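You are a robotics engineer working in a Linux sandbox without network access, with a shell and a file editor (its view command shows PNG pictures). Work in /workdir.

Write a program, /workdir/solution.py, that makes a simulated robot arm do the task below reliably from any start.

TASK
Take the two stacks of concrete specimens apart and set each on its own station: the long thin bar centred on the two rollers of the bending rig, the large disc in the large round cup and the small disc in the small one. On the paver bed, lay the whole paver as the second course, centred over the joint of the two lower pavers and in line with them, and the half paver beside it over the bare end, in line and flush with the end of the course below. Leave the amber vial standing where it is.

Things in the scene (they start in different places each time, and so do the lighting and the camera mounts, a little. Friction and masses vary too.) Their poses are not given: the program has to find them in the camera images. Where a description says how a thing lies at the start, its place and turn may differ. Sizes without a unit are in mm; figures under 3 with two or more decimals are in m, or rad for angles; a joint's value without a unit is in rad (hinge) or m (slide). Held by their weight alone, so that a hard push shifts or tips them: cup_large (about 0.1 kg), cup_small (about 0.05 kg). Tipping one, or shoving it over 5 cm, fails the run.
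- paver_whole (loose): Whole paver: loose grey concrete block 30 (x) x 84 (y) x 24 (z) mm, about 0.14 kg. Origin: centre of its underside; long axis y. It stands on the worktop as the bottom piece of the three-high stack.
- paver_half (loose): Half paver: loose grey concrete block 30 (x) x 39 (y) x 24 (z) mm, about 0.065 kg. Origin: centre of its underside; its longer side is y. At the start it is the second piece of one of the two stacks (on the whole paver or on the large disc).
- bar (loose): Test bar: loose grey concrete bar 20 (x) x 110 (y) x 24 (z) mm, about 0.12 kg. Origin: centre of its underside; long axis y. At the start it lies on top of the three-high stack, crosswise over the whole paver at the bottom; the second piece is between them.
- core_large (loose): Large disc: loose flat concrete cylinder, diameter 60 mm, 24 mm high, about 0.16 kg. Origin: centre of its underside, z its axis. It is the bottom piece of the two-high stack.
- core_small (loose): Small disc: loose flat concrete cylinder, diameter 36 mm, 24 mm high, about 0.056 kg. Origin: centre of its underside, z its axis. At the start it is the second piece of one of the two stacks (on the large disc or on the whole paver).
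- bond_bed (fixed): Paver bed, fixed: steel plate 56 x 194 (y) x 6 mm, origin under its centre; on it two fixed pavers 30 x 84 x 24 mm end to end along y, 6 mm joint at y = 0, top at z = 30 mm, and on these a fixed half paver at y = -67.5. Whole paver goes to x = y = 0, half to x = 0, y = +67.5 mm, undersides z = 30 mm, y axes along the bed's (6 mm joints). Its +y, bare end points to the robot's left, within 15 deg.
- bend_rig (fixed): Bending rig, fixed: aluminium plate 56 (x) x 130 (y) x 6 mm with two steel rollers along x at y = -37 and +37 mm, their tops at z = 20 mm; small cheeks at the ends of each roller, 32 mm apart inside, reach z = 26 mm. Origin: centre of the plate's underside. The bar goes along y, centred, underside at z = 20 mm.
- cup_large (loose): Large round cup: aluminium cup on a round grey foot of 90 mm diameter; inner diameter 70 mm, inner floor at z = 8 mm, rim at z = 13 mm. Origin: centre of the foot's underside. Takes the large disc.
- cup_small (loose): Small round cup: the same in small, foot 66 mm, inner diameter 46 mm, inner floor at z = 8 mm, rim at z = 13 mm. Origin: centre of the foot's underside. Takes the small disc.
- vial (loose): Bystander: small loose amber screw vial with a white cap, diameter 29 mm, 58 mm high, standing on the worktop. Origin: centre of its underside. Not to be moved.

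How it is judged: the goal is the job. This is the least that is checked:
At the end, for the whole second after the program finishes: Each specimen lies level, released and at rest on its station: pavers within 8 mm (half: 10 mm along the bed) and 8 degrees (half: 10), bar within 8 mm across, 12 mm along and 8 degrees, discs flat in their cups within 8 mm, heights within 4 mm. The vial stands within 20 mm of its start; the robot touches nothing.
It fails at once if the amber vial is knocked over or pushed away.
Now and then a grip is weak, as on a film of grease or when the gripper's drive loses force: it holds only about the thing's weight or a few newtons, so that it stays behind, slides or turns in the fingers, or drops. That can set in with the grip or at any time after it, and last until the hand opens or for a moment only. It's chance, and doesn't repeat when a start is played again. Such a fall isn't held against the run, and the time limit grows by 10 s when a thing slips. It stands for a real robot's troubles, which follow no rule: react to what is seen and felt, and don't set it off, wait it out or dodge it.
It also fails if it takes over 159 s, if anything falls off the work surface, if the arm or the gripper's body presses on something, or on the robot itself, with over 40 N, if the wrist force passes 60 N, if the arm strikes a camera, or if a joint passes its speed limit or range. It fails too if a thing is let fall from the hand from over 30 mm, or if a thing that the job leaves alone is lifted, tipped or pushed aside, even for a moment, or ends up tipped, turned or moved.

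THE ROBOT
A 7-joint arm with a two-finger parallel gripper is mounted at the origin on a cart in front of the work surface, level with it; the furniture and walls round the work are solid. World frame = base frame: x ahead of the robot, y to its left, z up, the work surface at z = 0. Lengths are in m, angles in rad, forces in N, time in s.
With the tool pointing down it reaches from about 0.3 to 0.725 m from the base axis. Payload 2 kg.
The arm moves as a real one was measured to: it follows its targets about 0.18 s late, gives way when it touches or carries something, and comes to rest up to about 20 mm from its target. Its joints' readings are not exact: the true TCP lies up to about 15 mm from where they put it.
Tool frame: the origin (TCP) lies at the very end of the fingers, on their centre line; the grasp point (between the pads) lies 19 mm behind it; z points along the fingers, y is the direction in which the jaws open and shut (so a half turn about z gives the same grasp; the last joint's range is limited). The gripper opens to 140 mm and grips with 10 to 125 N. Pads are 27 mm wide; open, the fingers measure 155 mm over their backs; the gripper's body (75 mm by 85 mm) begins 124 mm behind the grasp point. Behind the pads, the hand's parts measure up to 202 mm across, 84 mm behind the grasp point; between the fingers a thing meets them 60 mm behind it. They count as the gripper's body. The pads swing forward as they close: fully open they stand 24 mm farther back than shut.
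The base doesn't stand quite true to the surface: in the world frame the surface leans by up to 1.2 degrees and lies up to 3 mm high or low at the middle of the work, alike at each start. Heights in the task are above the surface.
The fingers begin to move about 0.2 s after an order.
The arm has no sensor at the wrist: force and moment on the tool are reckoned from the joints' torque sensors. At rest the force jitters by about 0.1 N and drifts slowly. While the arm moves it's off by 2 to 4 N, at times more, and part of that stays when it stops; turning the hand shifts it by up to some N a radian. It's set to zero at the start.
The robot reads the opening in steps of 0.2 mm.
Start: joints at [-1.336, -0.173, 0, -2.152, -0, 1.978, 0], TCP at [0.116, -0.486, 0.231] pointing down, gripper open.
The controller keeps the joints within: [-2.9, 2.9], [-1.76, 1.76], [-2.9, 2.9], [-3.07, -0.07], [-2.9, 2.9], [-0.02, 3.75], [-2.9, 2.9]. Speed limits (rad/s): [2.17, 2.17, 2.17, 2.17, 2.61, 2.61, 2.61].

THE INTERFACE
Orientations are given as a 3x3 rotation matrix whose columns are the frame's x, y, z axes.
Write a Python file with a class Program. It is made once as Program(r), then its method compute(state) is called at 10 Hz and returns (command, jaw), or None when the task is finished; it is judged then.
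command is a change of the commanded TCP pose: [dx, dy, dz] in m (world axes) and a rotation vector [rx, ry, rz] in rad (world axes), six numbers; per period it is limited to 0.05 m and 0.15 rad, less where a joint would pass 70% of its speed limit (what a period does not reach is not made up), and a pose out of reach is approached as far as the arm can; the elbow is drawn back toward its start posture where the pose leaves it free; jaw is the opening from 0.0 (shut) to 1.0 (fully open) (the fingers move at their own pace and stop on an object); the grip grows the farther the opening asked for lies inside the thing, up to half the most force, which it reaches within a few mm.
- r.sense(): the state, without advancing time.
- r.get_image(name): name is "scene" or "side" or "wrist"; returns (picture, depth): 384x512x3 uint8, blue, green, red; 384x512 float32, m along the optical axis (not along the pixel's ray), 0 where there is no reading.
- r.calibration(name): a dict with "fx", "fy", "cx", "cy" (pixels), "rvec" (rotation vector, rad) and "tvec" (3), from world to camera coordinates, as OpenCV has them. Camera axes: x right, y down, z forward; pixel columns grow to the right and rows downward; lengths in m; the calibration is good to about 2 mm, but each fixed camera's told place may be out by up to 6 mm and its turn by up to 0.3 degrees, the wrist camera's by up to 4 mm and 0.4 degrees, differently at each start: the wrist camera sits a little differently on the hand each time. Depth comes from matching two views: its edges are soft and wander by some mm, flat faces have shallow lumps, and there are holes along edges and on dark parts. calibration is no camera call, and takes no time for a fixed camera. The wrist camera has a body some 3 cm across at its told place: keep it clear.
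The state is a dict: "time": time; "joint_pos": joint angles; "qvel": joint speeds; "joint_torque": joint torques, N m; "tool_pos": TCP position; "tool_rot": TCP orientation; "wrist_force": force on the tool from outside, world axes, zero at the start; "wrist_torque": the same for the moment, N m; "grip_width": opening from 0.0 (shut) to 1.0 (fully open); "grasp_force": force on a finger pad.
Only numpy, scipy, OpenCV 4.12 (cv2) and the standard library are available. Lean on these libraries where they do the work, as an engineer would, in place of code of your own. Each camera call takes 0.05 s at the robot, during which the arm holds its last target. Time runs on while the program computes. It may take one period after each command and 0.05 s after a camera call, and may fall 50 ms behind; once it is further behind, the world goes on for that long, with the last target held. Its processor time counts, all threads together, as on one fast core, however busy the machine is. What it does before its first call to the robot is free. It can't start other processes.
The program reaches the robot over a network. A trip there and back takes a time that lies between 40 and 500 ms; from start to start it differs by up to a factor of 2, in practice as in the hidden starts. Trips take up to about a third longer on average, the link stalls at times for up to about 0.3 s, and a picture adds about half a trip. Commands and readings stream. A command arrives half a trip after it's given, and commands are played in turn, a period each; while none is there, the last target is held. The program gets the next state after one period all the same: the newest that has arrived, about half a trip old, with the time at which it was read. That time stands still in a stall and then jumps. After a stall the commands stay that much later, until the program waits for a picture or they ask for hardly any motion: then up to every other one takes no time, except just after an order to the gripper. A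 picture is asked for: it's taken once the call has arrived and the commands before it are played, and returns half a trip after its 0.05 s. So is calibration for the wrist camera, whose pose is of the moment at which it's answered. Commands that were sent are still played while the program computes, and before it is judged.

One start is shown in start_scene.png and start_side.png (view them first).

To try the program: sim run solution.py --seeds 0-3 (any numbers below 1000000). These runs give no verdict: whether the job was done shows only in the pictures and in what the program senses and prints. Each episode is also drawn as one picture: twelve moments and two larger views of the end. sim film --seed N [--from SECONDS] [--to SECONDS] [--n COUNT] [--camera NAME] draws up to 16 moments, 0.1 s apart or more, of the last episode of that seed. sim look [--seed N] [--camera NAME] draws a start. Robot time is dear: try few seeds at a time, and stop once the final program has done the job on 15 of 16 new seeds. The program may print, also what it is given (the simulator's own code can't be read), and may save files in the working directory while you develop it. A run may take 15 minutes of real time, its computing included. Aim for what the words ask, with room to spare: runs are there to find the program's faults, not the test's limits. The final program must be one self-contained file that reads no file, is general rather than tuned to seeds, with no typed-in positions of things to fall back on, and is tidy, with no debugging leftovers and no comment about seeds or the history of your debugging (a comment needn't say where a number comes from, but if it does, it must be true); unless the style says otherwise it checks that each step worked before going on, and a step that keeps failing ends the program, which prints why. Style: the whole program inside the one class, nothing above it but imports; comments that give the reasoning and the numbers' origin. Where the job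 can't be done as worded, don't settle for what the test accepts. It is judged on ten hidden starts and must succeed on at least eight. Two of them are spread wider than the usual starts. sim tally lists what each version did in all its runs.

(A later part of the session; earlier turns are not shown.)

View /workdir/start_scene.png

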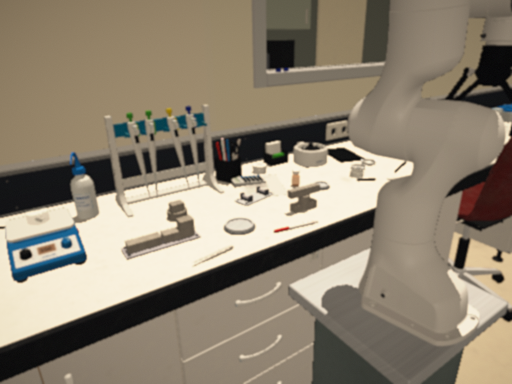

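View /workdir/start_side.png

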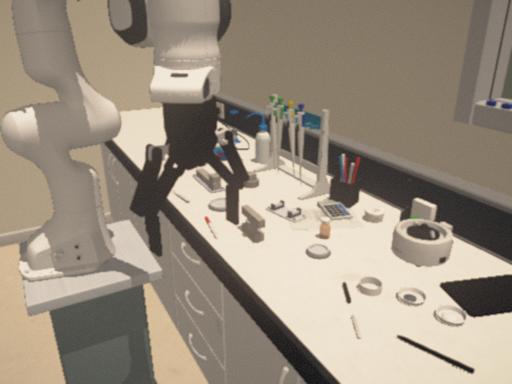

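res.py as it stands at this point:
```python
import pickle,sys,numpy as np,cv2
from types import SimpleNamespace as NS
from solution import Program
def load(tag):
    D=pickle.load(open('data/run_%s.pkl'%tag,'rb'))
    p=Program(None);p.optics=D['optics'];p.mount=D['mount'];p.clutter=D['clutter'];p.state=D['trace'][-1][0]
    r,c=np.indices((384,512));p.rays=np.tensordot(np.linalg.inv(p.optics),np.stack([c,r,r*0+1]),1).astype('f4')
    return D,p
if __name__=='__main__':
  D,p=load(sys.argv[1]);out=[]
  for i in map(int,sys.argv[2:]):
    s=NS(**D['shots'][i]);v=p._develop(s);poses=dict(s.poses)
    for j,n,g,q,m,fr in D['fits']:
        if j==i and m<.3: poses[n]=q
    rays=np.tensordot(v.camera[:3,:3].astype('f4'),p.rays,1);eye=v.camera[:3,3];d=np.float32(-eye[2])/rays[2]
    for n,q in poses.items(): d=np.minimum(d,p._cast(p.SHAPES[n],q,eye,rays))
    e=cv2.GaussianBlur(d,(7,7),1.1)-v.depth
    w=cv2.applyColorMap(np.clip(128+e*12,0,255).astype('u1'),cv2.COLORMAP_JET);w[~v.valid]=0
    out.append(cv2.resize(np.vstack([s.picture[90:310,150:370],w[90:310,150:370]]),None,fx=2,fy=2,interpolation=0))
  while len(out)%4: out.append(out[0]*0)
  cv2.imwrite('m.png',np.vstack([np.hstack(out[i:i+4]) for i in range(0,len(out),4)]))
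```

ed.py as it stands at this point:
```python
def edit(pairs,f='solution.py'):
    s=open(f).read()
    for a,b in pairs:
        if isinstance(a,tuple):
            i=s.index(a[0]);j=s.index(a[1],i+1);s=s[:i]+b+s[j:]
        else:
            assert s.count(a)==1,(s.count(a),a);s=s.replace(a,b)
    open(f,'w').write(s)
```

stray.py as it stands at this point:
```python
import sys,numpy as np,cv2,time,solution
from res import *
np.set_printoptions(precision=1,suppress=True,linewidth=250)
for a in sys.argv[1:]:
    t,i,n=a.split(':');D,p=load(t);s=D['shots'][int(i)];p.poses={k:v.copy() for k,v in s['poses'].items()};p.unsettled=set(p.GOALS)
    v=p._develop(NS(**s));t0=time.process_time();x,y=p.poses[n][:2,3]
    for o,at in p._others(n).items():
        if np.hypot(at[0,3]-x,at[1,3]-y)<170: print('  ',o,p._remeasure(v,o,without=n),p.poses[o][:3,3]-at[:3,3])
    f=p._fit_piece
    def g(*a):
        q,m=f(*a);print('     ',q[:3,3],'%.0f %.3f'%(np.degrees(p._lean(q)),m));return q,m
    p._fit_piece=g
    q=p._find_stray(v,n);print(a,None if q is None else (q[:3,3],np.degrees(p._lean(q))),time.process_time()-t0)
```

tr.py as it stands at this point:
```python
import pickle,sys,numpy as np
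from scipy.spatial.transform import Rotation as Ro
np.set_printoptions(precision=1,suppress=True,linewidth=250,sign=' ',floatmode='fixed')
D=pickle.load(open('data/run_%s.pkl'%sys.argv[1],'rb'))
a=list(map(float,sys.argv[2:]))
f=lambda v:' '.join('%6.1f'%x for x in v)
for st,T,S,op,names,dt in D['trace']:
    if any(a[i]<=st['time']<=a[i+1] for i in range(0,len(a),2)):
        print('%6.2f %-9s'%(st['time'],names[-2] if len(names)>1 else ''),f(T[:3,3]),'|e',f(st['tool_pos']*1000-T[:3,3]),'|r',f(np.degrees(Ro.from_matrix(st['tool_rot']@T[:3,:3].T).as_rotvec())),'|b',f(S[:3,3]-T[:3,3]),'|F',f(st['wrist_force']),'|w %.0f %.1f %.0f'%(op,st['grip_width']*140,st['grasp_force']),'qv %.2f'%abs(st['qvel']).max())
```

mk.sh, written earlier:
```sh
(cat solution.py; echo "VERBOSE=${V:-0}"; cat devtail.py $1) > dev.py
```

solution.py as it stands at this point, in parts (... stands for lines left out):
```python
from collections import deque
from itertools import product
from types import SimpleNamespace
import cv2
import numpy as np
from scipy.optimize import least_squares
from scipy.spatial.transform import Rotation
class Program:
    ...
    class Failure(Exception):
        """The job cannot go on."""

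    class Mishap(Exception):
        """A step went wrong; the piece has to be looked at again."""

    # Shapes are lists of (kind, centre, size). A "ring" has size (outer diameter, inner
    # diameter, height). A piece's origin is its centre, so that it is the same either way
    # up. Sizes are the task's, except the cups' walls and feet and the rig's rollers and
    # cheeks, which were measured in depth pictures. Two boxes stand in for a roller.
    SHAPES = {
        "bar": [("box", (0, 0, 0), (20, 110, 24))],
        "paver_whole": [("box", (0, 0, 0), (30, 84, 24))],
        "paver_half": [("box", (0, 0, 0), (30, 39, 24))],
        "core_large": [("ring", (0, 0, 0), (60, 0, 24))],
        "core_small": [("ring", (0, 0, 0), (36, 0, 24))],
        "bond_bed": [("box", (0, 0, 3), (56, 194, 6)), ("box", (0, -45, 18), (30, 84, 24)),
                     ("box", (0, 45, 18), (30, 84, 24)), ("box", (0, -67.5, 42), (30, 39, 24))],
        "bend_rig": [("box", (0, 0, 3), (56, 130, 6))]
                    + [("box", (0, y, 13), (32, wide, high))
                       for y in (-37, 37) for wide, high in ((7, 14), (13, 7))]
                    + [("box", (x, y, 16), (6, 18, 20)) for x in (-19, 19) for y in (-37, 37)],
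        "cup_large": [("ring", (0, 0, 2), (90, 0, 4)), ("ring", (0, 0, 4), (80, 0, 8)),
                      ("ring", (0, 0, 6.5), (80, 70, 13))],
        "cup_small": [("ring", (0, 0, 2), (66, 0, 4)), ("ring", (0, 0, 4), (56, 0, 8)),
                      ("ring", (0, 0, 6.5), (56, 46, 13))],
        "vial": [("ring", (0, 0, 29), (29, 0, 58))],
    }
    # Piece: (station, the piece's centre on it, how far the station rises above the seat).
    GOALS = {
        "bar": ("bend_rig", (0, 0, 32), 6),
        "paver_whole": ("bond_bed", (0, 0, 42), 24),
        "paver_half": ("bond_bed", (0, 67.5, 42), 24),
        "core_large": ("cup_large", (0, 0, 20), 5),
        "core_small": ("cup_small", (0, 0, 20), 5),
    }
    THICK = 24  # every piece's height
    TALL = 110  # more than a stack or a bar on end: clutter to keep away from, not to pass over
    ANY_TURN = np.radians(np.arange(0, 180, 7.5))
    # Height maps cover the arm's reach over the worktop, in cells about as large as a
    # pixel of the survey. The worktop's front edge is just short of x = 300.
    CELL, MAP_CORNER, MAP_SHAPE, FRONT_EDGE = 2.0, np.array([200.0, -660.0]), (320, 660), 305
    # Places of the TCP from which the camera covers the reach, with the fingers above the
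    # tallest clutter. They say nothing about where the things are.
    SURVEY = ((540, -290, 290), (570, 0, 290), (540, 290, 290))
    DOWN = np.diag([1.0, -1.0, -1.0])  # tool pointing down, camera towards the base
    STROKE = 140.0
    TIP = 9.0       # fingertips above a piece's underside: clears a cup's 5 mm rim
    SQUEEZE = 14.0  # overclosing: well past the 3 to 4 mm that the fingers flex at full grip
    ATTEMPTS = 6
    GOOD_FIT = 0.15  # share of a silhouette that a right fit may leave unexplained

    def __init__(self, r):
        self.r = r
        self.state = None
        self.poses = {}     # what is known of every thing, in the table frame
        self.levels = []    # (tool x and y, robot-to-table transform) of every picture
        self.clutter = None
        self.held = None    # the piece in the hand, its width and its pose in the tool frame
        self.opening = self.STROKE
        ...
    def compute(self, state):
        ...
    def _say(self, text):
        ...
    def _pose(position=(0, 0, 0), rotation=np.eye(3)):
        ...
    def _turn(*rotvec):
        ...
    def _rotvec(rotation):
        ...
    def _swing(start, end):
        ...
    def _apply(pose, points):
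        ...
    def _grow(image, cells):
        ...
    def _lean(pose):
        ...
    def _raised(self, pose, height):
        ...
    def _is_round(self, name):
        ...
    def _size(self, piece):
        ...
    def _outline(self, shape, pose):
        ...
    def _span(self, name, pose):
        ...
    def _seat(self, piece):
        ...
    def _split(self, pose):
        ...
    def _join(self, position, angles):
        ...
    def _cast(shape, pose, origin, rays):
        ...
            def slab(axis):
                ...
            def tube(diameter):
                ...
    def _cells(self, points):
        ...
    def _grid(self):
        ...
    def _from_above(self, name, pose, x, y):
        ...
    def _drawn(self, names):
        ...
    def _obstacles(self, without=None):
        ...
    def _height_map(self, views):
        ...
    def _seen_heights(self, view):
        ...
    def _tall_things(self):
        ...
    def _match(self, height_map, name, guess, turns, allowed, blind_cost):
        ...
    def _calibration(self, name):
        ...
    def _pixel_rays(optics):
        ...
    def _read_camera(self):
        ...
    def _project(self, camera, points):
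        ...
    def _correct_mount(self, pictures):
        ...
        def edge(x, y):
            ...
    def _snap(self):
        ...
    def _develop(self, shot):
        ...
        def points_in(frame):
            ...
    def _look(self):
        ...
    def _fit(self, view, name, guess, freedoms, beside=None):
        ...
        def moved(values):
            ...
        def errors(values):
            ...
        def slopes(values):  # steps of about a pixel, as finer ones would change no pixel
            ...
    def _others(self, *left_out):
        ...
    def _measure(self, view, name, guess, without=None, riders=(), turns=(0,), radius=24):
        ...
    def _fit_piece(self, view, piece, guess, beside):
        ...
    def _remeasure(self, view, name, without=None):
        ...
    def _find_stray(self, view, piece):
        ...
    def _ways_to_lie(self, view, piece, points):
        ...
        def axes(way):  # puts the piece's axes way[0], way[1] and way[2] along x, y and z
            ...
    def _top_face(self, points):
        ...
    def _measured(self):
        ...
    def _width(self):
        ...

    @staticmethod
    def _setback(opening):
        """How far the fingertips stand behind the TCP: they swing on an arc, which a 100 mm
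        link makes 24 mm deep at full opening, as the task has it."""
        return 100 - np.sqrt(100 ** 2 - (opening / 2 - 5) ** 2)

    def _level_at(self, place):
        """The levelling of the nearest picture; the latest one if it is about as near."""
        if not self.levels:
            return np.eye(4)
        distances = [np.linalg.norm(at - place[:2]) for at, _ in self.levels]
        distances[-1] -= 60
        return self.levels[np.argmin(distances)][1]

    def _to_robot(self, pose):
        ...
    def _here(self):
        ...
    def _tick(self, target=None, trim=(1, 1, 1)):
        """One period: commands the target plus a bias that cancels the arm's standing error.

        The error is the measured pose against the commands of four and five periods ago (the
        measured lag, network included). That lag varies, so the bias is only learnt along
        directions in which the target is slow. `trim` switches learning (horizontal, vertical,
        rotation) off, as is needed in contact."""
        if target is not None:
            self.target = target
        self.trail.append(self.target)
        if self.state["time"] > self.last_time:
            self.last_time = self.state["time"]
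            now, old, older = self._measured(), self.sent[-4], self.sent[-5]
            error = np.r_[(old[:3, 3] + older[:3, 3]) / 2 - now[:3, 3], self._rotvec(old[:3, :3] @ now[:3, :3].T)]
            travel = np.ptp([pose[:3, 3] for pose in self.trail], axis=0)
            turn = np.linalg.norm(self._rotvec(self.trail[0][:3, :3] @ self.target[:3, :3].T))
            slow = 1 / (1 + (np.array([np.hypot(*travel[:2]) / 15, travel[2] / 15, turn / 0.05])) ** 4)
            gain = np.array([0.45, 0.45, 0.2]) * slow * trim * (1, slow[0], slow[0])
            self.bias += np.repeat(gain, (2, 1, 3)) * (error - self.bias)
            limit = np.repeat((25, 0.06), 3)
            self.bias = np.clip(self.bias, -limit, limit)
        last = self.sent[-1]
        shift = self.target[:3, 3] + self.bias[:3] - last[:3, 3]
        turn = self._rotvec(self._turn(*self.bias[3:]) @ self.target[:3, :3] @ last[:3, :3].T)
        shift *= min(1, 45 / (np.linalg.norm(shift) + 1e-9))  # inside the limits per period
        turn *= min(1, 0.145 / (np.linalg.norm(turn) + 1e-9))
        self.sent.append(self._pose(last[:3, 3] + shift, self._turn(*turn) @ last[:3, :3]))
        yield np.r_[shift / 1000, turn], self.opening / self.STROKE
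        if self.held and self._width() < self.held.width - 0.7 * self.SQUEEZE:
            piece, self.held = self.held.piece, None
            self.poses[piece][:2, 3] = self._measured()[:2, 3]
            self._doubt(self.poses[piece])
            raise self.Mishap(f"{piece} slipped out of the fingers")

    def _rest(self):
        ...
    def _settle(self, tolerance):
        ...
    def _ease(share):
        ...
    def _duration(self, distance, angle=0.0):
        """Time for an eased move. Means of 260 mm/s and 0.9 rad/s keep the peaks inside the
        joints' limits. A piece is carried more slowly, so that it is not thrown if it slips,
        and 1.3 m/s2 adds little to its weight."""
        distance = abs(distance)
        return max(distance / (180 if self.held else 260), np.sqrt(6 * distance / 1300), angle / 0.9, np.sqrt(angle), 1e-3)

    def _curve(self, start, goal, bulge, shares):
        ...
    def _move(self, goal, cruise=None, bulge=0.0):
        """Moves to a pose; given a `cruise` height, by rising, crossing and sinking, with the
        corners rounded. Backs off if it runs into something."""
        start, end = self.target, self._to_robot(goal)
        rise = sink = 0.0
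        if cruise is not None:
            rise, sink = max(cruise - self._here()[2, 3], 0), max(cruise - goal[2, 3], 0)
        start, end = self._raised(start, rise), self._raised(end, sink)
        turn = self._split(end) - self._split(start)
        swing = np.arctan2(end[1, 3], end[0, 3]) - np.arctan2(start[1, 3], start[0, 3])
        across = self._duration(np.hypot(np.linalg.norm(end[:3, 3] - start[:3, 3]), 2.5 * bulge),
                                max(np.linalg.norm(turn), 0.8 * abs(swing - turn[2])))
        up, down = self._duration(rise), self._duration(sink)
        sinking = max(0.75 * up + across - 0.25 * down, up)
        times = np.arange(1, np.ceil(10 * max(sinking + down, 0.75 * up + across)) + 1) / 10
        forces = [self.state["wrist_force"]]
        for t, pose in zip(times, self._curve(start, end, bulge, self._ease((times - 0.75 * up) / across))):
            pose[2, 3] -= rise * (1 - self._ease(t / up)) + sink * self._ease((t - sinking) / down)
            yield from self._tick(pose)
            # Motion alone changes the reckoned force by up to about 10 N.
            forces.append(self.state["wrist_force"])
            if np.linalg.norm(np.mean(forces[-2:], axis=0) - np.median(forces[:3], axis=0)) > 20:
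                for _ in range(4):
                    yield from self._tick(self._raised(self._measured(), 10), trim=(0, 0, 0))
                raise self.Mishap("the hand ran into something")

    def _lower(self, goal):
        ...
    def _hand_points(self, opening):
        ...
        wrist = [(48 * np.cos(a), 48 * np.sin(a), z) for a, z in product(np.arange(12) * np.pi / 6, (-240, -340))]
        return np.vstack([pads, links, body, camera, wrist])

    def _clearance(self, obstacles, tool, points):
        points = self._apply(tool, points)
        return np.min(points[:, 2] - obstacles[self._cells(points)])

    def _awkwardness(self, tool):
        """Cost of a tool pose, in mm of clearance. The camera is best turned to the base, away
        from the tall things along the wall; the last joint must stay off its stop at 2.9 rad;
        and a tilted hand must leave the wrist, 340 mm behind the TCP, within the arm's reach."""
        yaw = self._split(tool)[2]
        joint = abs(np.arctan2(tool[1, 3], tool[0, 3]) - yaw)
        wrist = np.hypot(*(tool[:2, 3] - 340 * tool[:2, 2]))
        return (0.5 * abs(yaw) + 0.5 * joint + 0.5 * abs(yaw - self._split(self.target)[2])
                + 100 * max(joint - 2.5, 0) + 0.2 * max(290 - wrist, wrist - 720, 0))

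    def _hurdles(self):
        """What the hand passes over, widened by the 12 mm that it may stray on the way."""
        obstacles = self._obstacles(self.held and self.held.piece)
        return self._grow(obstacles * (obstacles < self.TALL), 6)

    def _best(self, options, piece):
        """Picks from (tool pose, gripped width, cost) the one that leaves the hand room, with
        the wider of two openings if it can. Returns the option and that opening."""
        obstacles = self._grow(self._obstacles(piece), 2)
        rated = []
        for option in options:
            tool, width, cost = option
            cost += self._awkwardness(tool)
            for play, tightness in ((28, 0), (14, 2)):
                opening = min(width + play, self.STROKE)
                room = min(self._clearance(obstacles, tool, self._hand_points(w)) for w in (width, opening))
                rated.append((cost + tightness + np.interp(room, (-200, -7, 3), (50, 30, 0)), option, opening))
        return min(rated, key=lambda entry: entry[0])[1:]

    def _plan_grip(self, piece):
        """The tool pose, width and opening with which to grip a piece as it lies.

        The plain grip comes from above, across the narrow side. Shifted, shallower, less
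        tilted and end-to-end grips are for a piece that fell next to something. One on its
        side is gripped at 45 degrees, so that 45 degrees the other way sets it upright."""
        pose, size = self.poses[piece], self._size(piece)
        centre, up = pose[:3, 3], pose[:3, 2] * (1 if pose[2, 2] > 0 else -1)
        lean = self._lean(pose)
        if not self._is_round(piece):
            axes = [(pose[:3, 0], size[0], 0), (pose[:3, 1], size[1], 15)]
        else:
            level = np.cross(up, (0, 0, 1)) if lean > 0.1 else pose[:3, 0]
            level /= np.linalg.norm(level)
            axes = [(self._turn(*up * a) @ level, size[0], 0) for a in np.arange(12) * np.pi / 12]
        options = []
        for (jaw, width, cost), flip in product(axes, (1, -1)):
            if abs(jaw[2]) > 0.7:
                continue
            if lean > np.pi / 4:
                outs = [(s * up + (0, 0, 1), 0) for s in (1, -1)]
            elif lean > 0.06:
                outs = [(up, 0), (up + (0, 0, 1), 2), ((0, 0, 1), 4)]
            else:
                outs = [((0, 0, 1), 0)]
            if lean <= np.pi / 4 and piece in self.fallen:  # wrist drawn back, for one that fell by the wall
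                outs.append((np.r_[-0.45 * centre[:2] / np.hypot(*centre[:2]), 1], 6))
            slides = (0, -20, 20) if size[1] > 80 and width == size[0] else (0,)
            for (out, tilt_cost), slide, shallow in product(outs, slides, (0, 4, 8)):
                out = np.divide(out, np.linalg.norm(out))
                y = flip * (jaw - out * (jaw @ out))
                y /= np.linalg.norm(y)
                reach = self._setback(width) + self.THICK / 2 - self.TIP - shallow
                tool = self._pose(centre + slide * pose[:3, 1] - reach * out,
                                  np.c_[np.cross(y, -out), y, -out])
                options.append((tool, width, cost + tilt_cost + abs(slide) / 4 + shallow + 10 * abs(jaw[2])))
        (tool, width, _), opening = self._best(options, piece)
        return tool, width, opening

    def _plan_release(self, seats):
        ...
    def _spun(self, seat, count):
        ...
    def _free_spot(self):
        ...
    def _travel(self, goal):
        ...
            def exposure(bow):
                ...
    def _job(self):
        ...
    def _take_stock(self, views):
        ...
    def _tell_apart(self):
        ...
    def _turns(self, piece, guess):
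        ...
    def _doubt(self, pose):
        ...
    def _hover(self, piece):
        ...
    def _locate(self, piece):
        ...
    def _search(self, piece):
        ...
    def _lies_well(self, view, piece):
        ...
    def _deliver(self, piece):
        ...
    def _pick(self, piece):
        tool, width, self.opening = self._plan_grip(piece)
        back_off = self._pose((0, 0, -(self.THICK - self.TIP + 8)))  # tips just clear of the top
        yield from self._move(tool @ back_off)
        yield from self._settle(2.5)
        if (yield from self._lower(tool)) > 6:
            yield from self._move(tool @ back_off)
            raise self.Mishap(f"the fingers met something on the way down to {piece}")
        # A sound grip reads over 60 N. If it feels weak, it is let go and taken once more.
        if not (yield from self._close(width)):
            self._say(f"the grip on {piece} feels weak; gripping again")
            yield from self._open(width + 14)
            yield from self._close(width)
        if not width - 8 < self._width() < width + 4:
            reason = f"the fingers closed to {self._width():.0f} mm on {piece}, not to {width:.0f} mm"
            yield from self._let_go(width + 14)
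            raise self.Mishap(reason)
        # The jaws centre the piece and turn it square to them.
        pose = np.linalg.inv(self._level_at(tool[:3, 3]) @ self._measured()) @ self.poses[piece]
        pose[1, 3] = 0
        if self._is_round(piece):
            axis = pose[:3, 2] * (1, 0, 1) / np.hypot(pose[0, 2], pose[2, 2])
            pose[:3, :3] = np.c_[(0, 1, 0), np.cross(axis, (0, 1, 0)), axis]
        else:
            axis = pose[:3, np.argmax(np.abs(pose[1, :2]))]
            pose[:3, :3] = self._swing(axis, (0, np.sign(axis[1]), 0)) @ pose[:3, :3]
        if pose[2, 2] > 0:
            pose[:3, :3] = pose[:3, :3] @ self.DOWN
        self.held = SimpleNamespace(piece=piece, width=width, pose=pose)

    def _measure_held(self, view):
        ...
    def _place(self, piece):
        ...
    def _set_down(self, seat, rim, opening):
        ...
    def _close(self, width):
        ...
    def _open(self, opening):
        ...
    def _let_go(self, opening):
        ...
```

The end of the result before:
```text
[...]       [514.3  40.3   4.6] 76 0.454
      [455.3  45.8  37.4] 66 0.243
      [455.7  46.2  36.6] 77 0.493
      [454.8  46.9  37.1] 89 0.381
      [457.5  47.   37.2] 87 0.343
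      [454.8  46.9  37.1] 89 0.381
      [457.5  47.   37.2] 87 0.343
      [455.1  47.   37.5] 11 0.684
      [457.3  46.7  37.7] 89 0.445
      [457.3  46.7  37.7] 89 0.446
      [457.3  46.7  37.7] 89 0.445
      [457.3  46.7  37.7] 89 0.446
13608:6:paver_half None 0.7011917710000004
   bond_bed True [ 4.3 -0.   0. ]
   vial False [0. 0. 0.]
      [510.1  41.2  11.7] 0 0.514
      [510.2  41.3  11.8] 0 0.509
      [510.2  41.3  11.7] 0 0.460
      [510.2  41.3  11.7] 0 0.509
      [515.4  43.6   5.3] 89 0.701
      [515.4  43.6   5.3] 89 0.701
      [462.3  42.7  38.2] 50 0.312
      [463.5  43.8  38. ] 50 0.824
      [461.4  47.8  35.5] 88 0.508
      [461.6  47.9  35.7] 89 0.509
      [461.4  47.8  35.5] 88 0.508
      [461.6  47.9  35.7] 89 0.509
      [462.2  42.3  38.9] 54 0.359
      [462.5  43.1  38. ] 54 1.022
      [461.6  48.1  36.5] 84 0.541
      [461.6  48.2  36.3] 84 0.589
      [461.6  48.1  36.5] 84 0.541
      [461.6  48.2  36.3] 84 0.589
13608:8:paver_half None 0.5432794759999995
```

```bash
cd /workdir; cat > vial.py <<'E'
from res import *
D,p=load('13608');s=D['shots'][6];v=p._develop(NS(**s));P=v.points[v.valid]
c=P[(np.hypot(P[:,0]-460,P[:,1]-45)<25)&(P[:,2]>54)].mean(0);print(c)
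r=np.hypot(*(P[:,:2]-c[:2]).T);print([(k,round(float(np.median(P[abs(r-k)<.5,2])),1)) for k in range(1,20)])
for d in(29,24,22,20):
  p.SHAPES['vial']=[("ring",(0,0,20),(29,0,40)),("ring",(0,0,29),(d,0,58))];p.poses=dict(s['poses'])
  q,m=p._measure(v,'vial',s['poses']['vial'],'paver_half',radius=55);print(d,q[:3,3],m)
E
python3 vial.py
```

```text
[457.6235    46.112247  57.284103]
[(1, 57.8), (2, 57.8), (3, 57.7), (4, 57.4), (5, 57.5), (6, 57.3), (7, 57.8), (8, 57.7), (9, 57.6), (10, 57.3), (11, 55.9), (12, 48.6), (13, 36.3), (14, 27.0), (15, 14.3), (16, 4.5), (17, 1.7), (18, 0.8), (19, 0.5)]
29 [458.56289561  45.69061535   0.        ] 0.19692737430167598
24 [457.32188805  46.27968928   0.        ] 0.017543859649122806
22 [456.74275121  46.11576028   0.        ] 0.0752
20 [456.79197702  46.14395108   0.        ] 0.184
```

```bash
cd /workdir; python3 - <<'E'
from ed import edit
edit([('"vial": [("ring", (0, 0, 29), (29, 0, 58))]','"vial": [("ring", (0, 0, 20), (29, 0, 40)), ("ring", (0, 0, 29), (24, 0, 58))]'),
('''except the cups' walls and feet and the rig's rollers and
    # cheeks, which were measured in depth pictures. Two boxes stand in for a roller.''','''except the cups' walls and feet, the rig's rollers and cheeks
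    # and the vial's cap, which were judged from depth pictures. Two boxes make a roller.''')])
E
python3 stray.py 13608:6:paver_half 13608:8:paver_half | grep -v '^     '
cat > t_side.py <<'E'

Dev=Program
class Program(Dev):
    """dev only: first lays a piece on its side, then lets the program recover"""
    def __init__(s,r):
        super().__init__(r); s.todo=set(TIPS); s.special=False
    def _plan_grip(s,piece):
        if not s.special: return super()._plan_grip(piece)
        pose,size=s.poses[piece],s._size(piece); opts=[]
        if s._is_round(piece): ax=[(s._turn(0,0,a)@[1,0,0],size[0]) for a in np.arange(12)*np.pi/6]
        else: ax=[(f*pose[:3,1],size[1]) for f in(1,-1)]
        for (y,w),sg in product(ax,(1,-1)):
            out=s._turn(*y*sg*np.pi/4)@[0,0,1]
            opts.append((s._pose(pose[:3,3]+(3-s._setback(w))*out,np.c_[np.cross(y,-out),y,-out]),w,0))
        (t,w,_),o=s._best(opts,piece); return t,w,o
    def _deliver(s,piece):
        if piece in s.todo:
            s.todo.discard(piece)
            yield from s._locate(piece); s.special=True
            yield from s._pick(piece); s.special=False
            # piece axis that is to point up: horizontal now, towards the hand
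            hp=s.held.pose; k=1 if s._is_round(piece) else 0
            sg=-np.sign(hp[2,k]); up=np.eye(3)[k]*sg
            seat=s._pose((*s._free_spot(),s._size(piece)[0]/2),s._swing(up,(0,0,1)))
            seats=[s._pose(seat[:3,3],s._turn(0,0,a)@seat[:3,:3]) for a in np.arange(12)*np.pi/6+.3]
            seat,op=s._plan_release(seats)
            yield from s._travel(s._raised(seat,25)@np.linalg.inv(hp))
            s._measure_held((yield from s._look()))
            yield from s._set_down(seat,5,op)
            print('TIPPED',piece,s.state['time'],seat[:3,3])
            s.poses[piece]=s._pose(seat[:3,3])
            yield from s._search(piece)
        yield from super()._deliver(piece)
E
sh mk.sh t_side.py; echo 'TIPS=["paver_half","bar"]' >> dev.py; sim run dev.py --seeds 4
```

```text
   bond_bed True [ 0.4 -0.5  0. ]
   vial True [-28.7   6.3   0. ]
13608:6:paver_half (array([506.1,  38.8,  11.7]), np.float64(0.0)) 0.432990864
   bond_bed True [ 4.3 -0.   0. ]
   vial True [-23.9   8.7   0. ]
13608:8:paver_half (array([510.8,  41.5,  11.9]), np.float64(0.0)) 0.347441557
seed 4: ran (29.9 s, 1.97 s of it while the program computed)
  peaks (forces smoothed over 0.04 s; joint_speed as a share of its limit): {'wrist_N': 2.86, 'joint_speed': 0.71}
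  printed:
    mount [ -81.1  -13.7 -225. ] [ 0.4 -0.2 -0.6]
    survey bond_bed [ 558. -170.    0.] -10 0.07
    survey bar [626.  60.  60.] 172 0.25
    survey bend_rig [440. 274.   0.] 172 0.05
    survey vial [ 650. -228.    0.] 0 0.16
    survey core_large [474. 132.  12.] 0 0.07
    survey cup_large [ 422. -376.    0.] 0 0.02
    survey cup_small [560. 206.   0.] 0 0.03
       14.4 shot 3 fit core_small [473.8 141.2  36.2] yaw 0.0 lean 3.5 misfit 0.316 moved [-0.2 -0.8  0.2]
       held paver_half [-2.8  0.   3.9] [-4.8 -0.3  4.7] lean 42.2 F 62
    [ 28.5 s] stopped: the arm stays 86 mm from its target
    tag 19806 cpu 2.0
seed 4 drawn, picture: /workdir/pics/film_8_4.png
1 run
```

```bash
cd /workdir; python3 tr.py 19806 19 29 | awk 'NR%3==0'; python3 - <<'E'
import pickle,numpy as np
np.set_printoptions(precision=2,suppress=True)
for t in pickle.load(open('data/run_19806.pkl','rb'))['trace'][::8]:
    if t[0]['time']>14: print('%.1f'%t[0]['time'],t[0]['joint_pos'],t[1][:3,2],t[1][:3,0])
E
```

View /workdir/pics/film_8_4.png

```text
 19.20 _tick      454.0  141.7   56.6 |e    3.5    3.5    1.1 |r   -4.7    3.2    4.6 |b  -25.0  -23.8  -18.5 |F    3.9   -0.6   -0.0 |w 67 67.0 0 qv 0.13
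 19.49 _tick      454.0  141.7   56.6 |e    3.8    2.3    1.7 |r   -4.7    3.1    4.5 |b  -25.0  -25.0  -19.4 |F    3.9   -0.3    0.2 |w 67 67.0 0 qv 0.00
 19.80 _tick      458.3  141.6   52.6 |e   -0.6    2.4    5.8 |r   -4.7    3.1    4.5 |b  -25.0  -25.0  -19.4 |F    3.8    0.1    0.2 |w 67 67.0 0 qv 0.00
 20.10 _tick      466.5  141.5   45.0 |e   -3.8    0.1   16.4 |r   -5.0    2.0    3.7 |b  -25.0  -25.0  -19.4 |F    3.4    0.2   -0.4 |w 67 67.0 0 qv 1.27
 20.40 _tick      470.9  141.4   41.0 |e   -6.9   -4.0   12.2 |r   -5.8    2.3    3.6 |b  -25.0  -22.9  -19.4 |F    4.6    0.6    0.9 |w 67 67.0 0 qv 0.27
 20.68 _tick      470.9  141.4   41.0 |e   -0.8   -1.2    6.9 |r   -5.4    2.8    3.4 |b  -25.0  -22.5  -19.4 |F    3.7    0.1    1.1 |w 67 67.0 0 qv 0.12
 21.00 _tick      470.9  141.4   41.0 |e    0.6    2.3    5.8 |r   -5.3    2.8    3.6 |b  -25.0  -24.1  -24.3 |F    2.9   -0.1    1.4 |w 67 67.0 0 qv 0.00
 21.29 _tick      470.9  141.4   41.0 |e   -0.4    2.7    3.4 |r   -5.3    3.1    3.6 |b  -24.8  -25.0  -25.0 |F    2.4   -0.4    2.4 |w 67 67.0 0 qv 0.04
 21.59 _tick      470.9  141.4   41.0 |e   -0.1    2.3    2.5 |r   -5.3    3.1    3.6 |b  -24.8  -25.0  -25.0 |F    2.6    0.4    2.4 |w 67 67.0 0 qv 0.01
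 21.90 _tick      470.9  141.4   41.0 |e    0.0    2.2    2.4 |r   -5.3    3.2    3.5 |b  -24.8  -25.0  -25.0 |F    2.8    0.6    2.7 |w 67 67.0 0 qv 0.00
 22.19 _tick      470.9  141.4   41.0 |e    0.0    2.2    2.4 |r   -5.3    3.2    3.5 |b  -24.8  -25.0  -25.0 |F    2.8    0.6    2.7 |w 25 67.0 0 qv 0.00
 22.49 _tick      470.9  141.4   41.0 |e    0.0    2.2    2.4 |r   -5.3    3.2    3.5 |b  -24.8  -25.0  -25.0 |F    2.7    0.7    2.8 |w 25 57.1 0 qv 0.00
 22.80 _tick      470.8  141.4   67.9 |e    0.6    2.8  -23.9 |r   -5.2    3.0    3.5 |b  -25.0  -25.0  -25.0 |F    2.3    0.3    2.6 |w 25 35.4 62 qv 0.00
 23.09 _tick      467.0  129.1   70.5 |e   12.9   14.4   -9.9 |r   -6.9   -6.0    4.4 |b  -25.0  -25.0  -25.0 |F    3.6   -0.9    0.4 |w 25 35.4 62 qv 0.79
 23.39 _tick      458.3  101.3   70.3 |e   26.3   40.9   18.9 |r   -9.3  -22.1    6.1 |b  -25.0  -25.0  -25.0 |F    3.3   -0.1    0.1 |w 25 35.4 62 qv 1.31
 23.70 _tick      447.3   66.0   69.9 |e   28.9   64.5   23.0 |r   -8.5  -38.0    8.4 |b  -25.0  -25.0  -25.0 |F    3.3   -0.5   -0.6 |w 25 35.4 62 qv 1.54
 24.00 _tick      436.4   31.1   69.6 |e   37.6   97.1   28.4 |r   -6.9  -54.8   10.2 |b  -25.0  -25.0  -25.0 |F    2.5    0.6    0.1 |w 25 35.4 62 qv 1.53
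 24.30 _tick      428.1    4.8   69.3 |e   40.4  105.6   30.0 |r   -5.0  -61.5   11.2 |b  -25.0  -25.0  -25.0 |F    4.9    1.3   -0.5 |w 25 35.4 62 qv 1.56
 24.58 _tick      425.1   -5.0   63.7 |e   32.7   85.6   39.7 |r   -0.9  -51.3   10.3 |b  -25.0  -25.0  -25.0 |F    5.3    0.5   -0.1 |w 25 35.4 62 qv 1.29
 24.90 _tick      425.1   -5.0   42.8 |e   35.0   68.0   54.4 |r    1.1  -39.9    9.9 |b  -25.0  -25.0  -25.0 |F    6.0    0.4   -1.1 |w 25 35.4 62 qv 0.43
 25.19 _tick      425.1   -5.0   42.8 |e   33.0   65.7   31.0 |r    1.3  -37.1   10.0 |b  -25.0  -25.0  -25.0 |F    6.6    0.5   -1.6 |w 25 35.4 62 qv 0.16
 25.75 _tick      427.1   -5.4   29.6 |e   30.6   66.2   38.5 |r    1.6  -36.7   10.2 |b  -25.0  -25.0  -25.0 |F    5.3   -0.8   -1.1 |w 25 35.4 62 qv 0.02
 26.06 _tick      427.6   -5.5   26.5 |e   27.4   66.1   42.7 |r    2.1  -33.2   10.2 |b  -25.0  -25.0  -25.0 |F    5.6    0.7   -1.0 |w 25 35.4 62 qv 0.50
 26.35 _tick      427.6   -5.5   26.5 |e   36.5   64.7   23.0 |r    1.7  -31.1   10.3 |b  -25.0  -25.0  -25.0 |F    5.8    0.2   -3.0 |w 25 35.4 62 qv 0.12
 26.64 _tick      427.6   -5.5   26.5 |e   38.5   67.6   22.3 |r    1.9  -31.1   10.5 |b  -25.0  -25.0  -25.0 |F    4.4   -0.5   -2.1 |w 25 35.4 62 qv 0.05
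 26.96 _tick      427.6   -5.5   26.5 |e   39.0   69.8   22.7 |r    2.1  -31.2   10.6 |b  -25.0  -25.0  -25.0 |F    4.0    0.2   -2.2 |w 25 35.4 62 qv 0.04
 27.25 _tick      427.6   -5.5   26.5 |e   38.9   72.3   22.8 |r    2.3  -31.2   10.8 |b  -25.0  -25.0  -25.0 |F    5.1    0.3   -0.8 |w 25 35.4 62 qv 0.04
 27.55 _tick      427.6   -5.5   26.5 |e   38.8   72.6   22.8 |r    2.2  -31.2   11.4 |b  -25.0  -25.0  -25.0 |F    5.4    0.3    0.1 |w 25 35.4 62 qv 0.04
 27.85 _tick      427.6   -5.5   26.5 |e   38.8   72.7   22.9 |r    1.6  -31.1   11.7 |b  -25.0  -25.0  -25.0 |F    5.7   -0.2   -0.2 |w 25 35.4 62 qv 0.05
 28.16 _tick      427.6   -5.5   26.5 |e   38.8   72.9   22.9 |r    1.1  -31.1   11.8 |b  -25.0  -25.0  -25.0 |F    5.0   -0.4   -0.5 |w 25 35.4 62 qv 0.03
 28.46            427.6   -5.5   26.5 |e   38.9   72.8   22.9 |r    0.9  -31.1   11.9 |b  -25.0  -25.0  -25.0 |F    5.3   -1.0   -0.4 |w 25 35.4 62 qv 0.02
14.1 [ 0.26 -0.04  0.03 -2.41 -0.03  2.38 -1.24] [ 0.04 -0.01 -1.  ] [ 0.    1.   -0.01]
15.6 [ 0.26 -0.06  0.03 -2.44 -0.03  2.43 -1.22] [ 0.22 -0.01 -0.98] [0.34 0.94 0.07]
16.4 [ 0.01 -0.24  0.31 -2.84 -0.35  3.   -0.17] [ 0.62 -0.01 -0.78] [0.75 0.3  0.59]
17.2 [-0.98 -0.57  1.36 -3.06 -0.49  3.71  0.81] [ 0.73 -0.01 -0.68] [ 0.68 -0.01  0.73]
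18.0 [-1.05 -0.63  1.59 -3.07 -0.24  3.73  0.86] [ 0.73 -0.01 -0.68] [ 0.68 -0.01  0.73]
18.8 [-1.04 -0.66  1.65 -3.07 -0.2   3.74  0.93] [ 0.73 -0.01 -0.68] [ 0.68 -0.01  0.73]
19.6 [-1.03 -0.7   1.6  -3.07 -0.29  3.74  0.99] [ 0.73 -0.01 -0.68] [ 0.68 -0.01  0.73]
20.4 [-1.1  -0.62  1.75 -3.06 -0.03  3.74  0.8 ] [ 0.73 -0.01 -0.68] [ 0.68 -0.01  0.73]
21.2 [-1.18 -0.61  1.81 -3.02 -0.02  3.74  0.79] [ 0.73 -0.01 -0.68] [ 0.68 -0.01  0.73]
22.0 [-1.19 -0.61  1.82 -3.02 -0.02  3.74  0.79] [ 0.73 -0.01 -0.68] [ 0.68 -0.01  0.73]
22.8 [-1.19 -0.61  1.82 -3.02 -0.02  3.74  0.79] [ 0.73 -0.01 -0.68] [ 0.68 -0.01  0.73]
23.6 [-0.68 -0.43  1.15 -3.02 -0.1   3.45  0.59] [ 0.13  0.07 -0.99] [ 0.99 -0.11  0.12]
24.4 [ 0.24 -0.3  -0.03 -2.76 -0.02  2.75  0.2 ] [-0.66  0.16 -0.73] [ 0.72 -0.15 -0.68]
25.2 [ 0.25  0.05 -0.19 -2.31  0.15  2.2  -0.04] [-0.7   0.16 -0.7 ] [ 0.68 -0.15 -0.72]
26.2 [ 0.2   0.18 -0.15 -2.18  0.16  2.1  -0.04] [-0.7   0.16 -0.7 ] [ 0.68 -0.16 -0.72]
27.1 [ 0.17  0.21 -0.11 -2.16  0.16  2.1  -0.04] [-0.7   0.16 -0.7 ] [ 0.68 -0.16 -0.72]
27.9 [ 0.15  0.21 -0.08 -2.16  0.14  2.1  -0.03] [-0.7   0.16 -0.7 ] [ 0.68 -0.16 -0.72]
```

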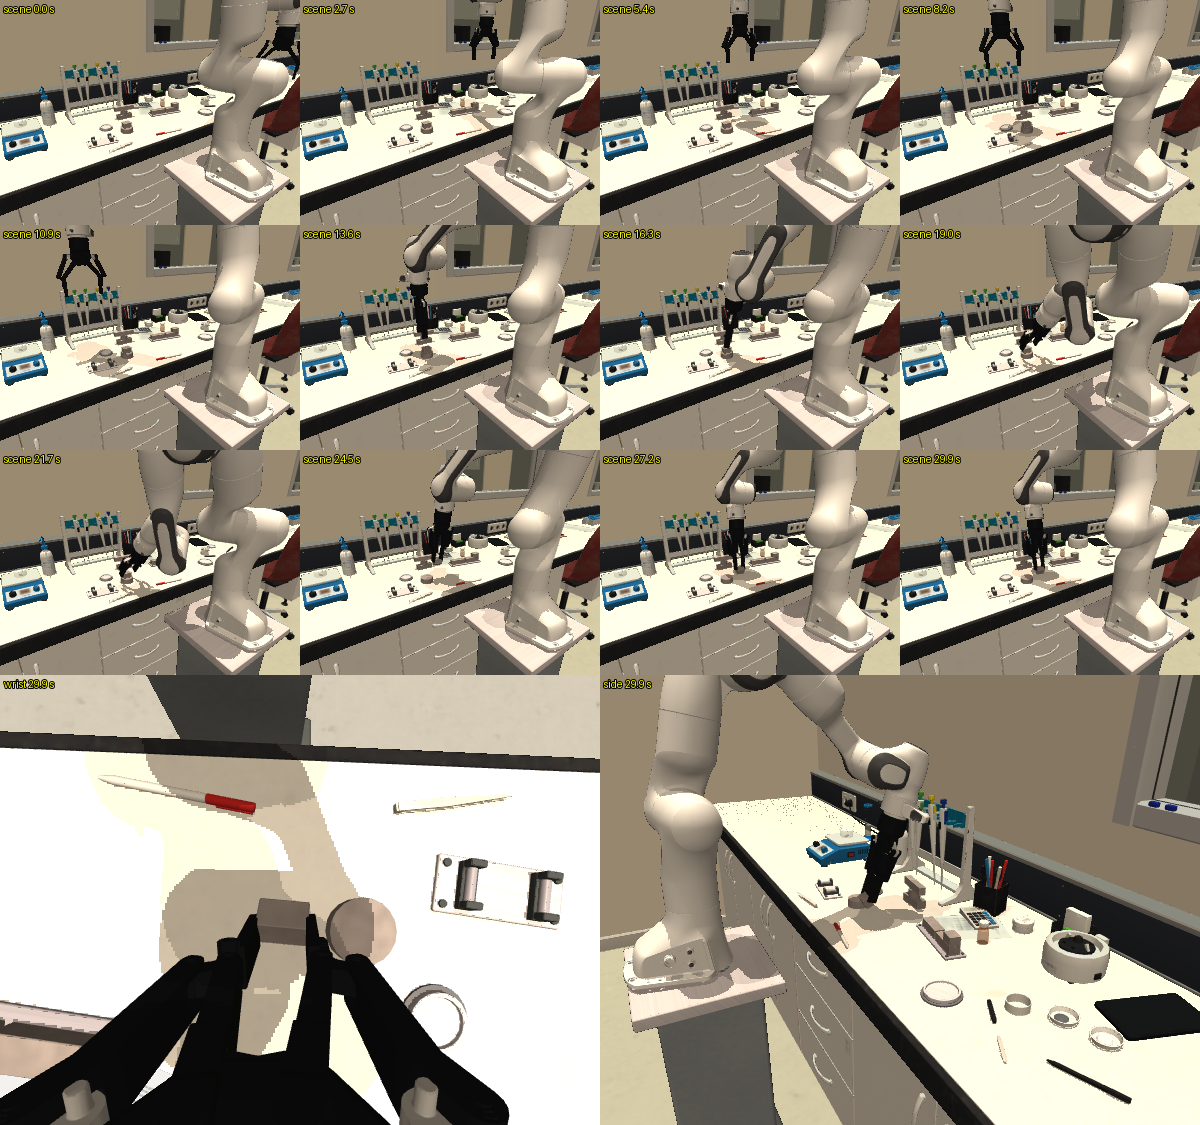

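```bash
cd /workdir; python3 - <<'E'
from ed import edit
edit([
('''    STROKE = 140.0
''','''    STROKE = 140.0
    # The arm is a Franka: its published link table (a, d, twist in quarter turns), with the
    # TCP as far beyond the last joint as the robot's own readings put it.
    LINKS = ((0, 333, 0), (0, 0, -1), (0, 316, 1), (82.5, 0, 1), (-82.5, 384, -1), (0, 0, 1), (88, 350.9, 1))
    JOINT_RANGE = np.array([(-2.9, 2.9), (-1.76, 1.76), (-2.9, 2.9), (-3.07, -0.07),
                            (-2.9, 2.9), (-0.02, 3.75), (-2.9, 2.9)]).T
    JOINT_SPEED = np.array([2.17] * 4 + [2.61] * 3)
'''),
('''            limit = np.repeat((25, 0.06), 3)
            self.bias = np.clip(self.bias, -limit, limit)
''',''),
('''    def _level_at''','''    def _kinematics(self, joints):
        """The tool's pose and Jacobian (in m and rad, which weighs shifts and turns alike)."""
        pose, frames = np.eye(4), []
        for (a, d, twist), angle in zip(self.LINKS, joints):
            c, s, ct, st = np.cos(angle), np.sin(angle), 1 - abs(twist), twist
            pose = pose @ [[c, -s, 0, a], [s * ct, c * ct, -st, -st * d], [s * st, c * st, ct, ct * d], [0, 0, 0, 1]]
            frames.append(pose)
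        axes, origins = np.array(frames)[:, :3, 2], np.array(frames)[:, :3, 3]
        return pose, np.c_[np.cross(axes, pose[:3, 3] - origins) / 1000, axes].T

    def _joint_path(self, start, end, bulge=0.0):
        """Foresees the joints along a path, the elbow drawn upright as the controller draws it.
        Returns their steepest rates per unit of path, and whether the path can be followed."""
        joints, path, feasible = np.array(self.state["joint_pos"]), [], True
        steps = 10
        for goal in self._curve(start, end, bulge, np.linspace(0, 1, steps + 1)):
            for _ in range(3):
                pose, jacobian = self._kinematics(joints)
                error = np.r_[(goal[:3, 3] - pose[:3, 3]) / 1000, self._rotvec(goal[:3, :3] @ pose[:3, :3].T)]
                inverse = jacobian.T @ np.linalg.inv(jacobian @ jacobian.T + 1e-4 * np.eye(6))
                upright = -0.05 * joints[2] * np.eye(7)[2]
                joints = joints + inverse @ (error - jacobian @ upright) + upright
            inside = (joints > self.JOINT_RANGE[0] + 0.1) & (joints < self.JOINT_RANGE[1] - 0.1)
            feasible &= not path or (inside.all() and np.linalg.norm(error) < 0.005)
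            path.append(joints)
        return steps * np.abs(np.diff(path, axis=0)).max(axis=0), feasible

    def _level_at'''),
('''        swing = np.arctan2(end[1, 3], end[0, 3]) - np.arctan2(start[1, 3], start[0, 3])
        across = self._duration(np.hypot(np.linalg.norm(end[:3, 3] - start[:3, 3]), 2.5 * bulge),
                                max(np.linalg.norm(turn), 0.8 * abs(swing - turn[2])))
''','''        across = self._duration(np.hypot(np.linalg.norm(end[:3, 3] - start[:3, 3]), 2.5 * bulge), np.linalg.norm(turn))
        # Easing peaks at 1.5 times the mean speed, and commands are cut at 70% of a joint's limit.
        rates, _ = self._joint_path(start, end, bulge)
        across = max(across, min(np.max(1.5 * rates / (0.6 * self.JOINT_SPEED)), 6))
'''),
('''        """Time for an eased move. Means of 260 mm/s and 0.9 rad/s keep the peaks inside the
        joints' limits. A piece is carried more slowly, so that it is not thrown if it slips,
        and 1.3 m/s2 adds little to its weight."""''','''        """Time for an eased move. Means of 260 mm/s and 0.9 rad/s keep the peaks inside the
        limits per period. A piece is carried more slowly, so that it is not thrown if it
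        slips, and 1.3 m/s2 adds little to its weight."""'''),
(('    def _awkwardness','    def _hurdles'),'''    def _awkwardness(self, tool):
        """Cost of a tool pose, in mm of clearance: the camera is best turned to the base, away
        from the tall things along the wall, the last joint near its middle, the turn short."""
        yaw = self._split(tool)[2]
        return 0.5 * (abs(yaw) + abs(np.arctan2(tool[1, 3], tool[0, 3]) - yaw)
                      + abs(yaw - self._split(self.target)[2]))

'''),
('''the one that leaves the hand room, with
        the wider of two openings if it can. Returns the option and that opening."""''','''one that the arm can reach and that
        leaves the hand room, with the wider of two openings if it can. Returns it and the opening."""'''),
('''        return min(rated, key=lambda entry: entry[0])[1:]
''','''        rated.sort(key=lambda entry: entry[0])
        refused = []
        for _, option, opening in rated:
            tool = option[0]
            if not any(np.allclose(tool[:3, :3], rotation) for rotation in refused):
                if self._joint_path(self.target, self._to_robot(tool))[1]:
                    return option, opening
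                refused.append(tool[:3, :3])
        return rated[0][1:]  # at the very edge of reach, the arm gets as near as it can
'''),
('''        side is gripped at 45 degrees, so that 45 degrees the other way sets it upright."""''',
'''        side is gripped aslant, so that a quarter turn of the hand about the jaws' axis sets
        it upright: at 45 degrees, or at 30 where the wrist cannot bend that far."""'''),
('''outs = [(s * up + (0, 0, 1), 0) for s in (1, -1)]''','''level = up * (1, 1, 0) / np.hypot(*up[:2])
                outs = [(s * np.tan(slant) * level + (0, 0, 1), slant_cost) for s in (1, -1)
                        for slant, slant_cost in ((np.pi / 4, 0), (np.pi / 6, 8))]'''),
('''        yield from self._move(tool @ back_off)
        yield from self._settle(2.5)''','''        if np.linalg.norm(self._split(tool) - self._split(self._here())) > 0.3:
            yield from self._travel(self._raised(tool, 50))
        yield from self._move(tool @ back_off)
        yield from self._settle(2.5)'''),
])
E
python3 - <<'E'
import sys;sys.path.insert(0,'/workdir')
from res import *
D,p=load('19806');p.state=D['trace'][130][0];print(p._kinematics(p.state['joint_pos'])[0]-p._measured())
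import time
for r in(400,480,560,640):
  row=[]
  for tilt in(45,30):
   for az in range(0,181,45):
    a=np.radians(az);t=np.radians(tilt)
    out=np.array([-np.cos(a)*np.sin(t),np.sin(a)*np.sin(t),np.cos(t)]);y=np.array([np.sin(a),np.cos(a),0])
    o=[p._joint_path(p._pose((r,0,80),p.DOWN),p._pose((r,0,15),np.c_[np.cross(f*y,-out),f*y,-out])) for f in(1,-1)]
    row.append(''.join('Y' if k[1] else '-' for k in o)+'%.1f'%min(k[0].max() for k in o))
  print(r,row)
E
```

```text
[[-2.22044605e-16 -4.44089210e-16  0.00000000e+00  2.40192504e-02]
 [ 2.35922393e-16 -1.11022302e-16 -9.54097912e-16 -4.30320377e-04]
 [ 2.22044605e-16  9.71445147e-16  1.11022302e-16 -2.40601421e-02]
 [ 0.00000000e+00  0.00000000e+00  0.00000000e+00  0.00000000e+00]]
400 ['--20.2', '--16.2', '--17.7', '--21.1', '--19.1', '--21.9', '--20.7', '--17.7', '--21.4', '--24.5']
480 ['--72.4', '--150.4', '--114.8', '--55.7', '--42.4', '--71.8', '--55.0', '--37.6', '--111.5', '--60.3']
560 ['--83.1', '--83.4', '--145.7', '--136.4', '--197.6', '--83.2', '--82.3', '--186.5', '--198.9', '--97.5']
640 ['--125.0', '--71.9', '--38.8', '--205.4', '--241.1', '--210.3', '--62.1', '--69.1', '--188.7', '--155.0']
```

```bash
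cd /workdir; python3 - <<'E'
import sys;sys.path.insert(0,'/workdir')
from res import *
D,p=load('19806');p.state=dict(joint_pos=np.array([0,0,0,-2.3,0,2.3,0]))
import time;t0=time.process_time()
for r in(400,480,560,640,720):
  row=[]
  for tilt in(45,30):
   for az in range(0,181,45):
    a=np.radians(az);t=np.radians(tilt)
    out=np.array([-np.cos(a)*np.sin(t),np.sin(a)*np.sin(t),np.cos(t)]);y=np.array([np.sin(a),np.cos(a),0])
    o=[p._joint_path(p._pose((r,0,80),p.DOWN),p._pose((r,0,15),np.c_[np.cross(f*y,-out),f*y,-out])) for f in(1,-1)]
    row.append(''.join('Y' if k[1] else '-' for k in o)+'%.1f'%min(k[0].max() for k in o))
  print(r,row,p._joint_path(p._pose((r,0,80),p.DOWN),p._pose((r,0,15),p.DOWN))[1])
print((time.process_time()-t0)/105)
E
```

```text
400 ['--3.2', 'YY2.3', 'YY1.1', 'Y-0.9', 'Y-1.2', '--1.8', 'YY1.9', 'YY0.8', 'YY0.6', 'Y-0.7'] True
480 ['--2.4', 'YY2.4', 'YY1.2', 'YY1.1', 'Y-1.7', '-Y1.5', 'YY1.8', 'YY0.9', 'YY0.6', 'Y-0.8'] True
560 ['--2.0', 'YY2.2', 'YY1.1', 'YY1.7', '--5.2', 'YY1.3', 'YY1.8', 'YY1.0', 'YY0.8', 'Y-1.2'] True
640 ['--1.8', 'YY2.0', 'YY1.1', '--4.5', '--7.2', 'YY1.2', 'YY1.8', 'YY1.1', 'YY1.3', '--4.5'] True
720 ['--1.7', 'YY1.7', 'YY1.3', '--20.2', '--191.1', 'YY1.2', 'YY1.8', 'YY1.2', '--8.2', '--14.3'] True
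0.00734677499047619
```

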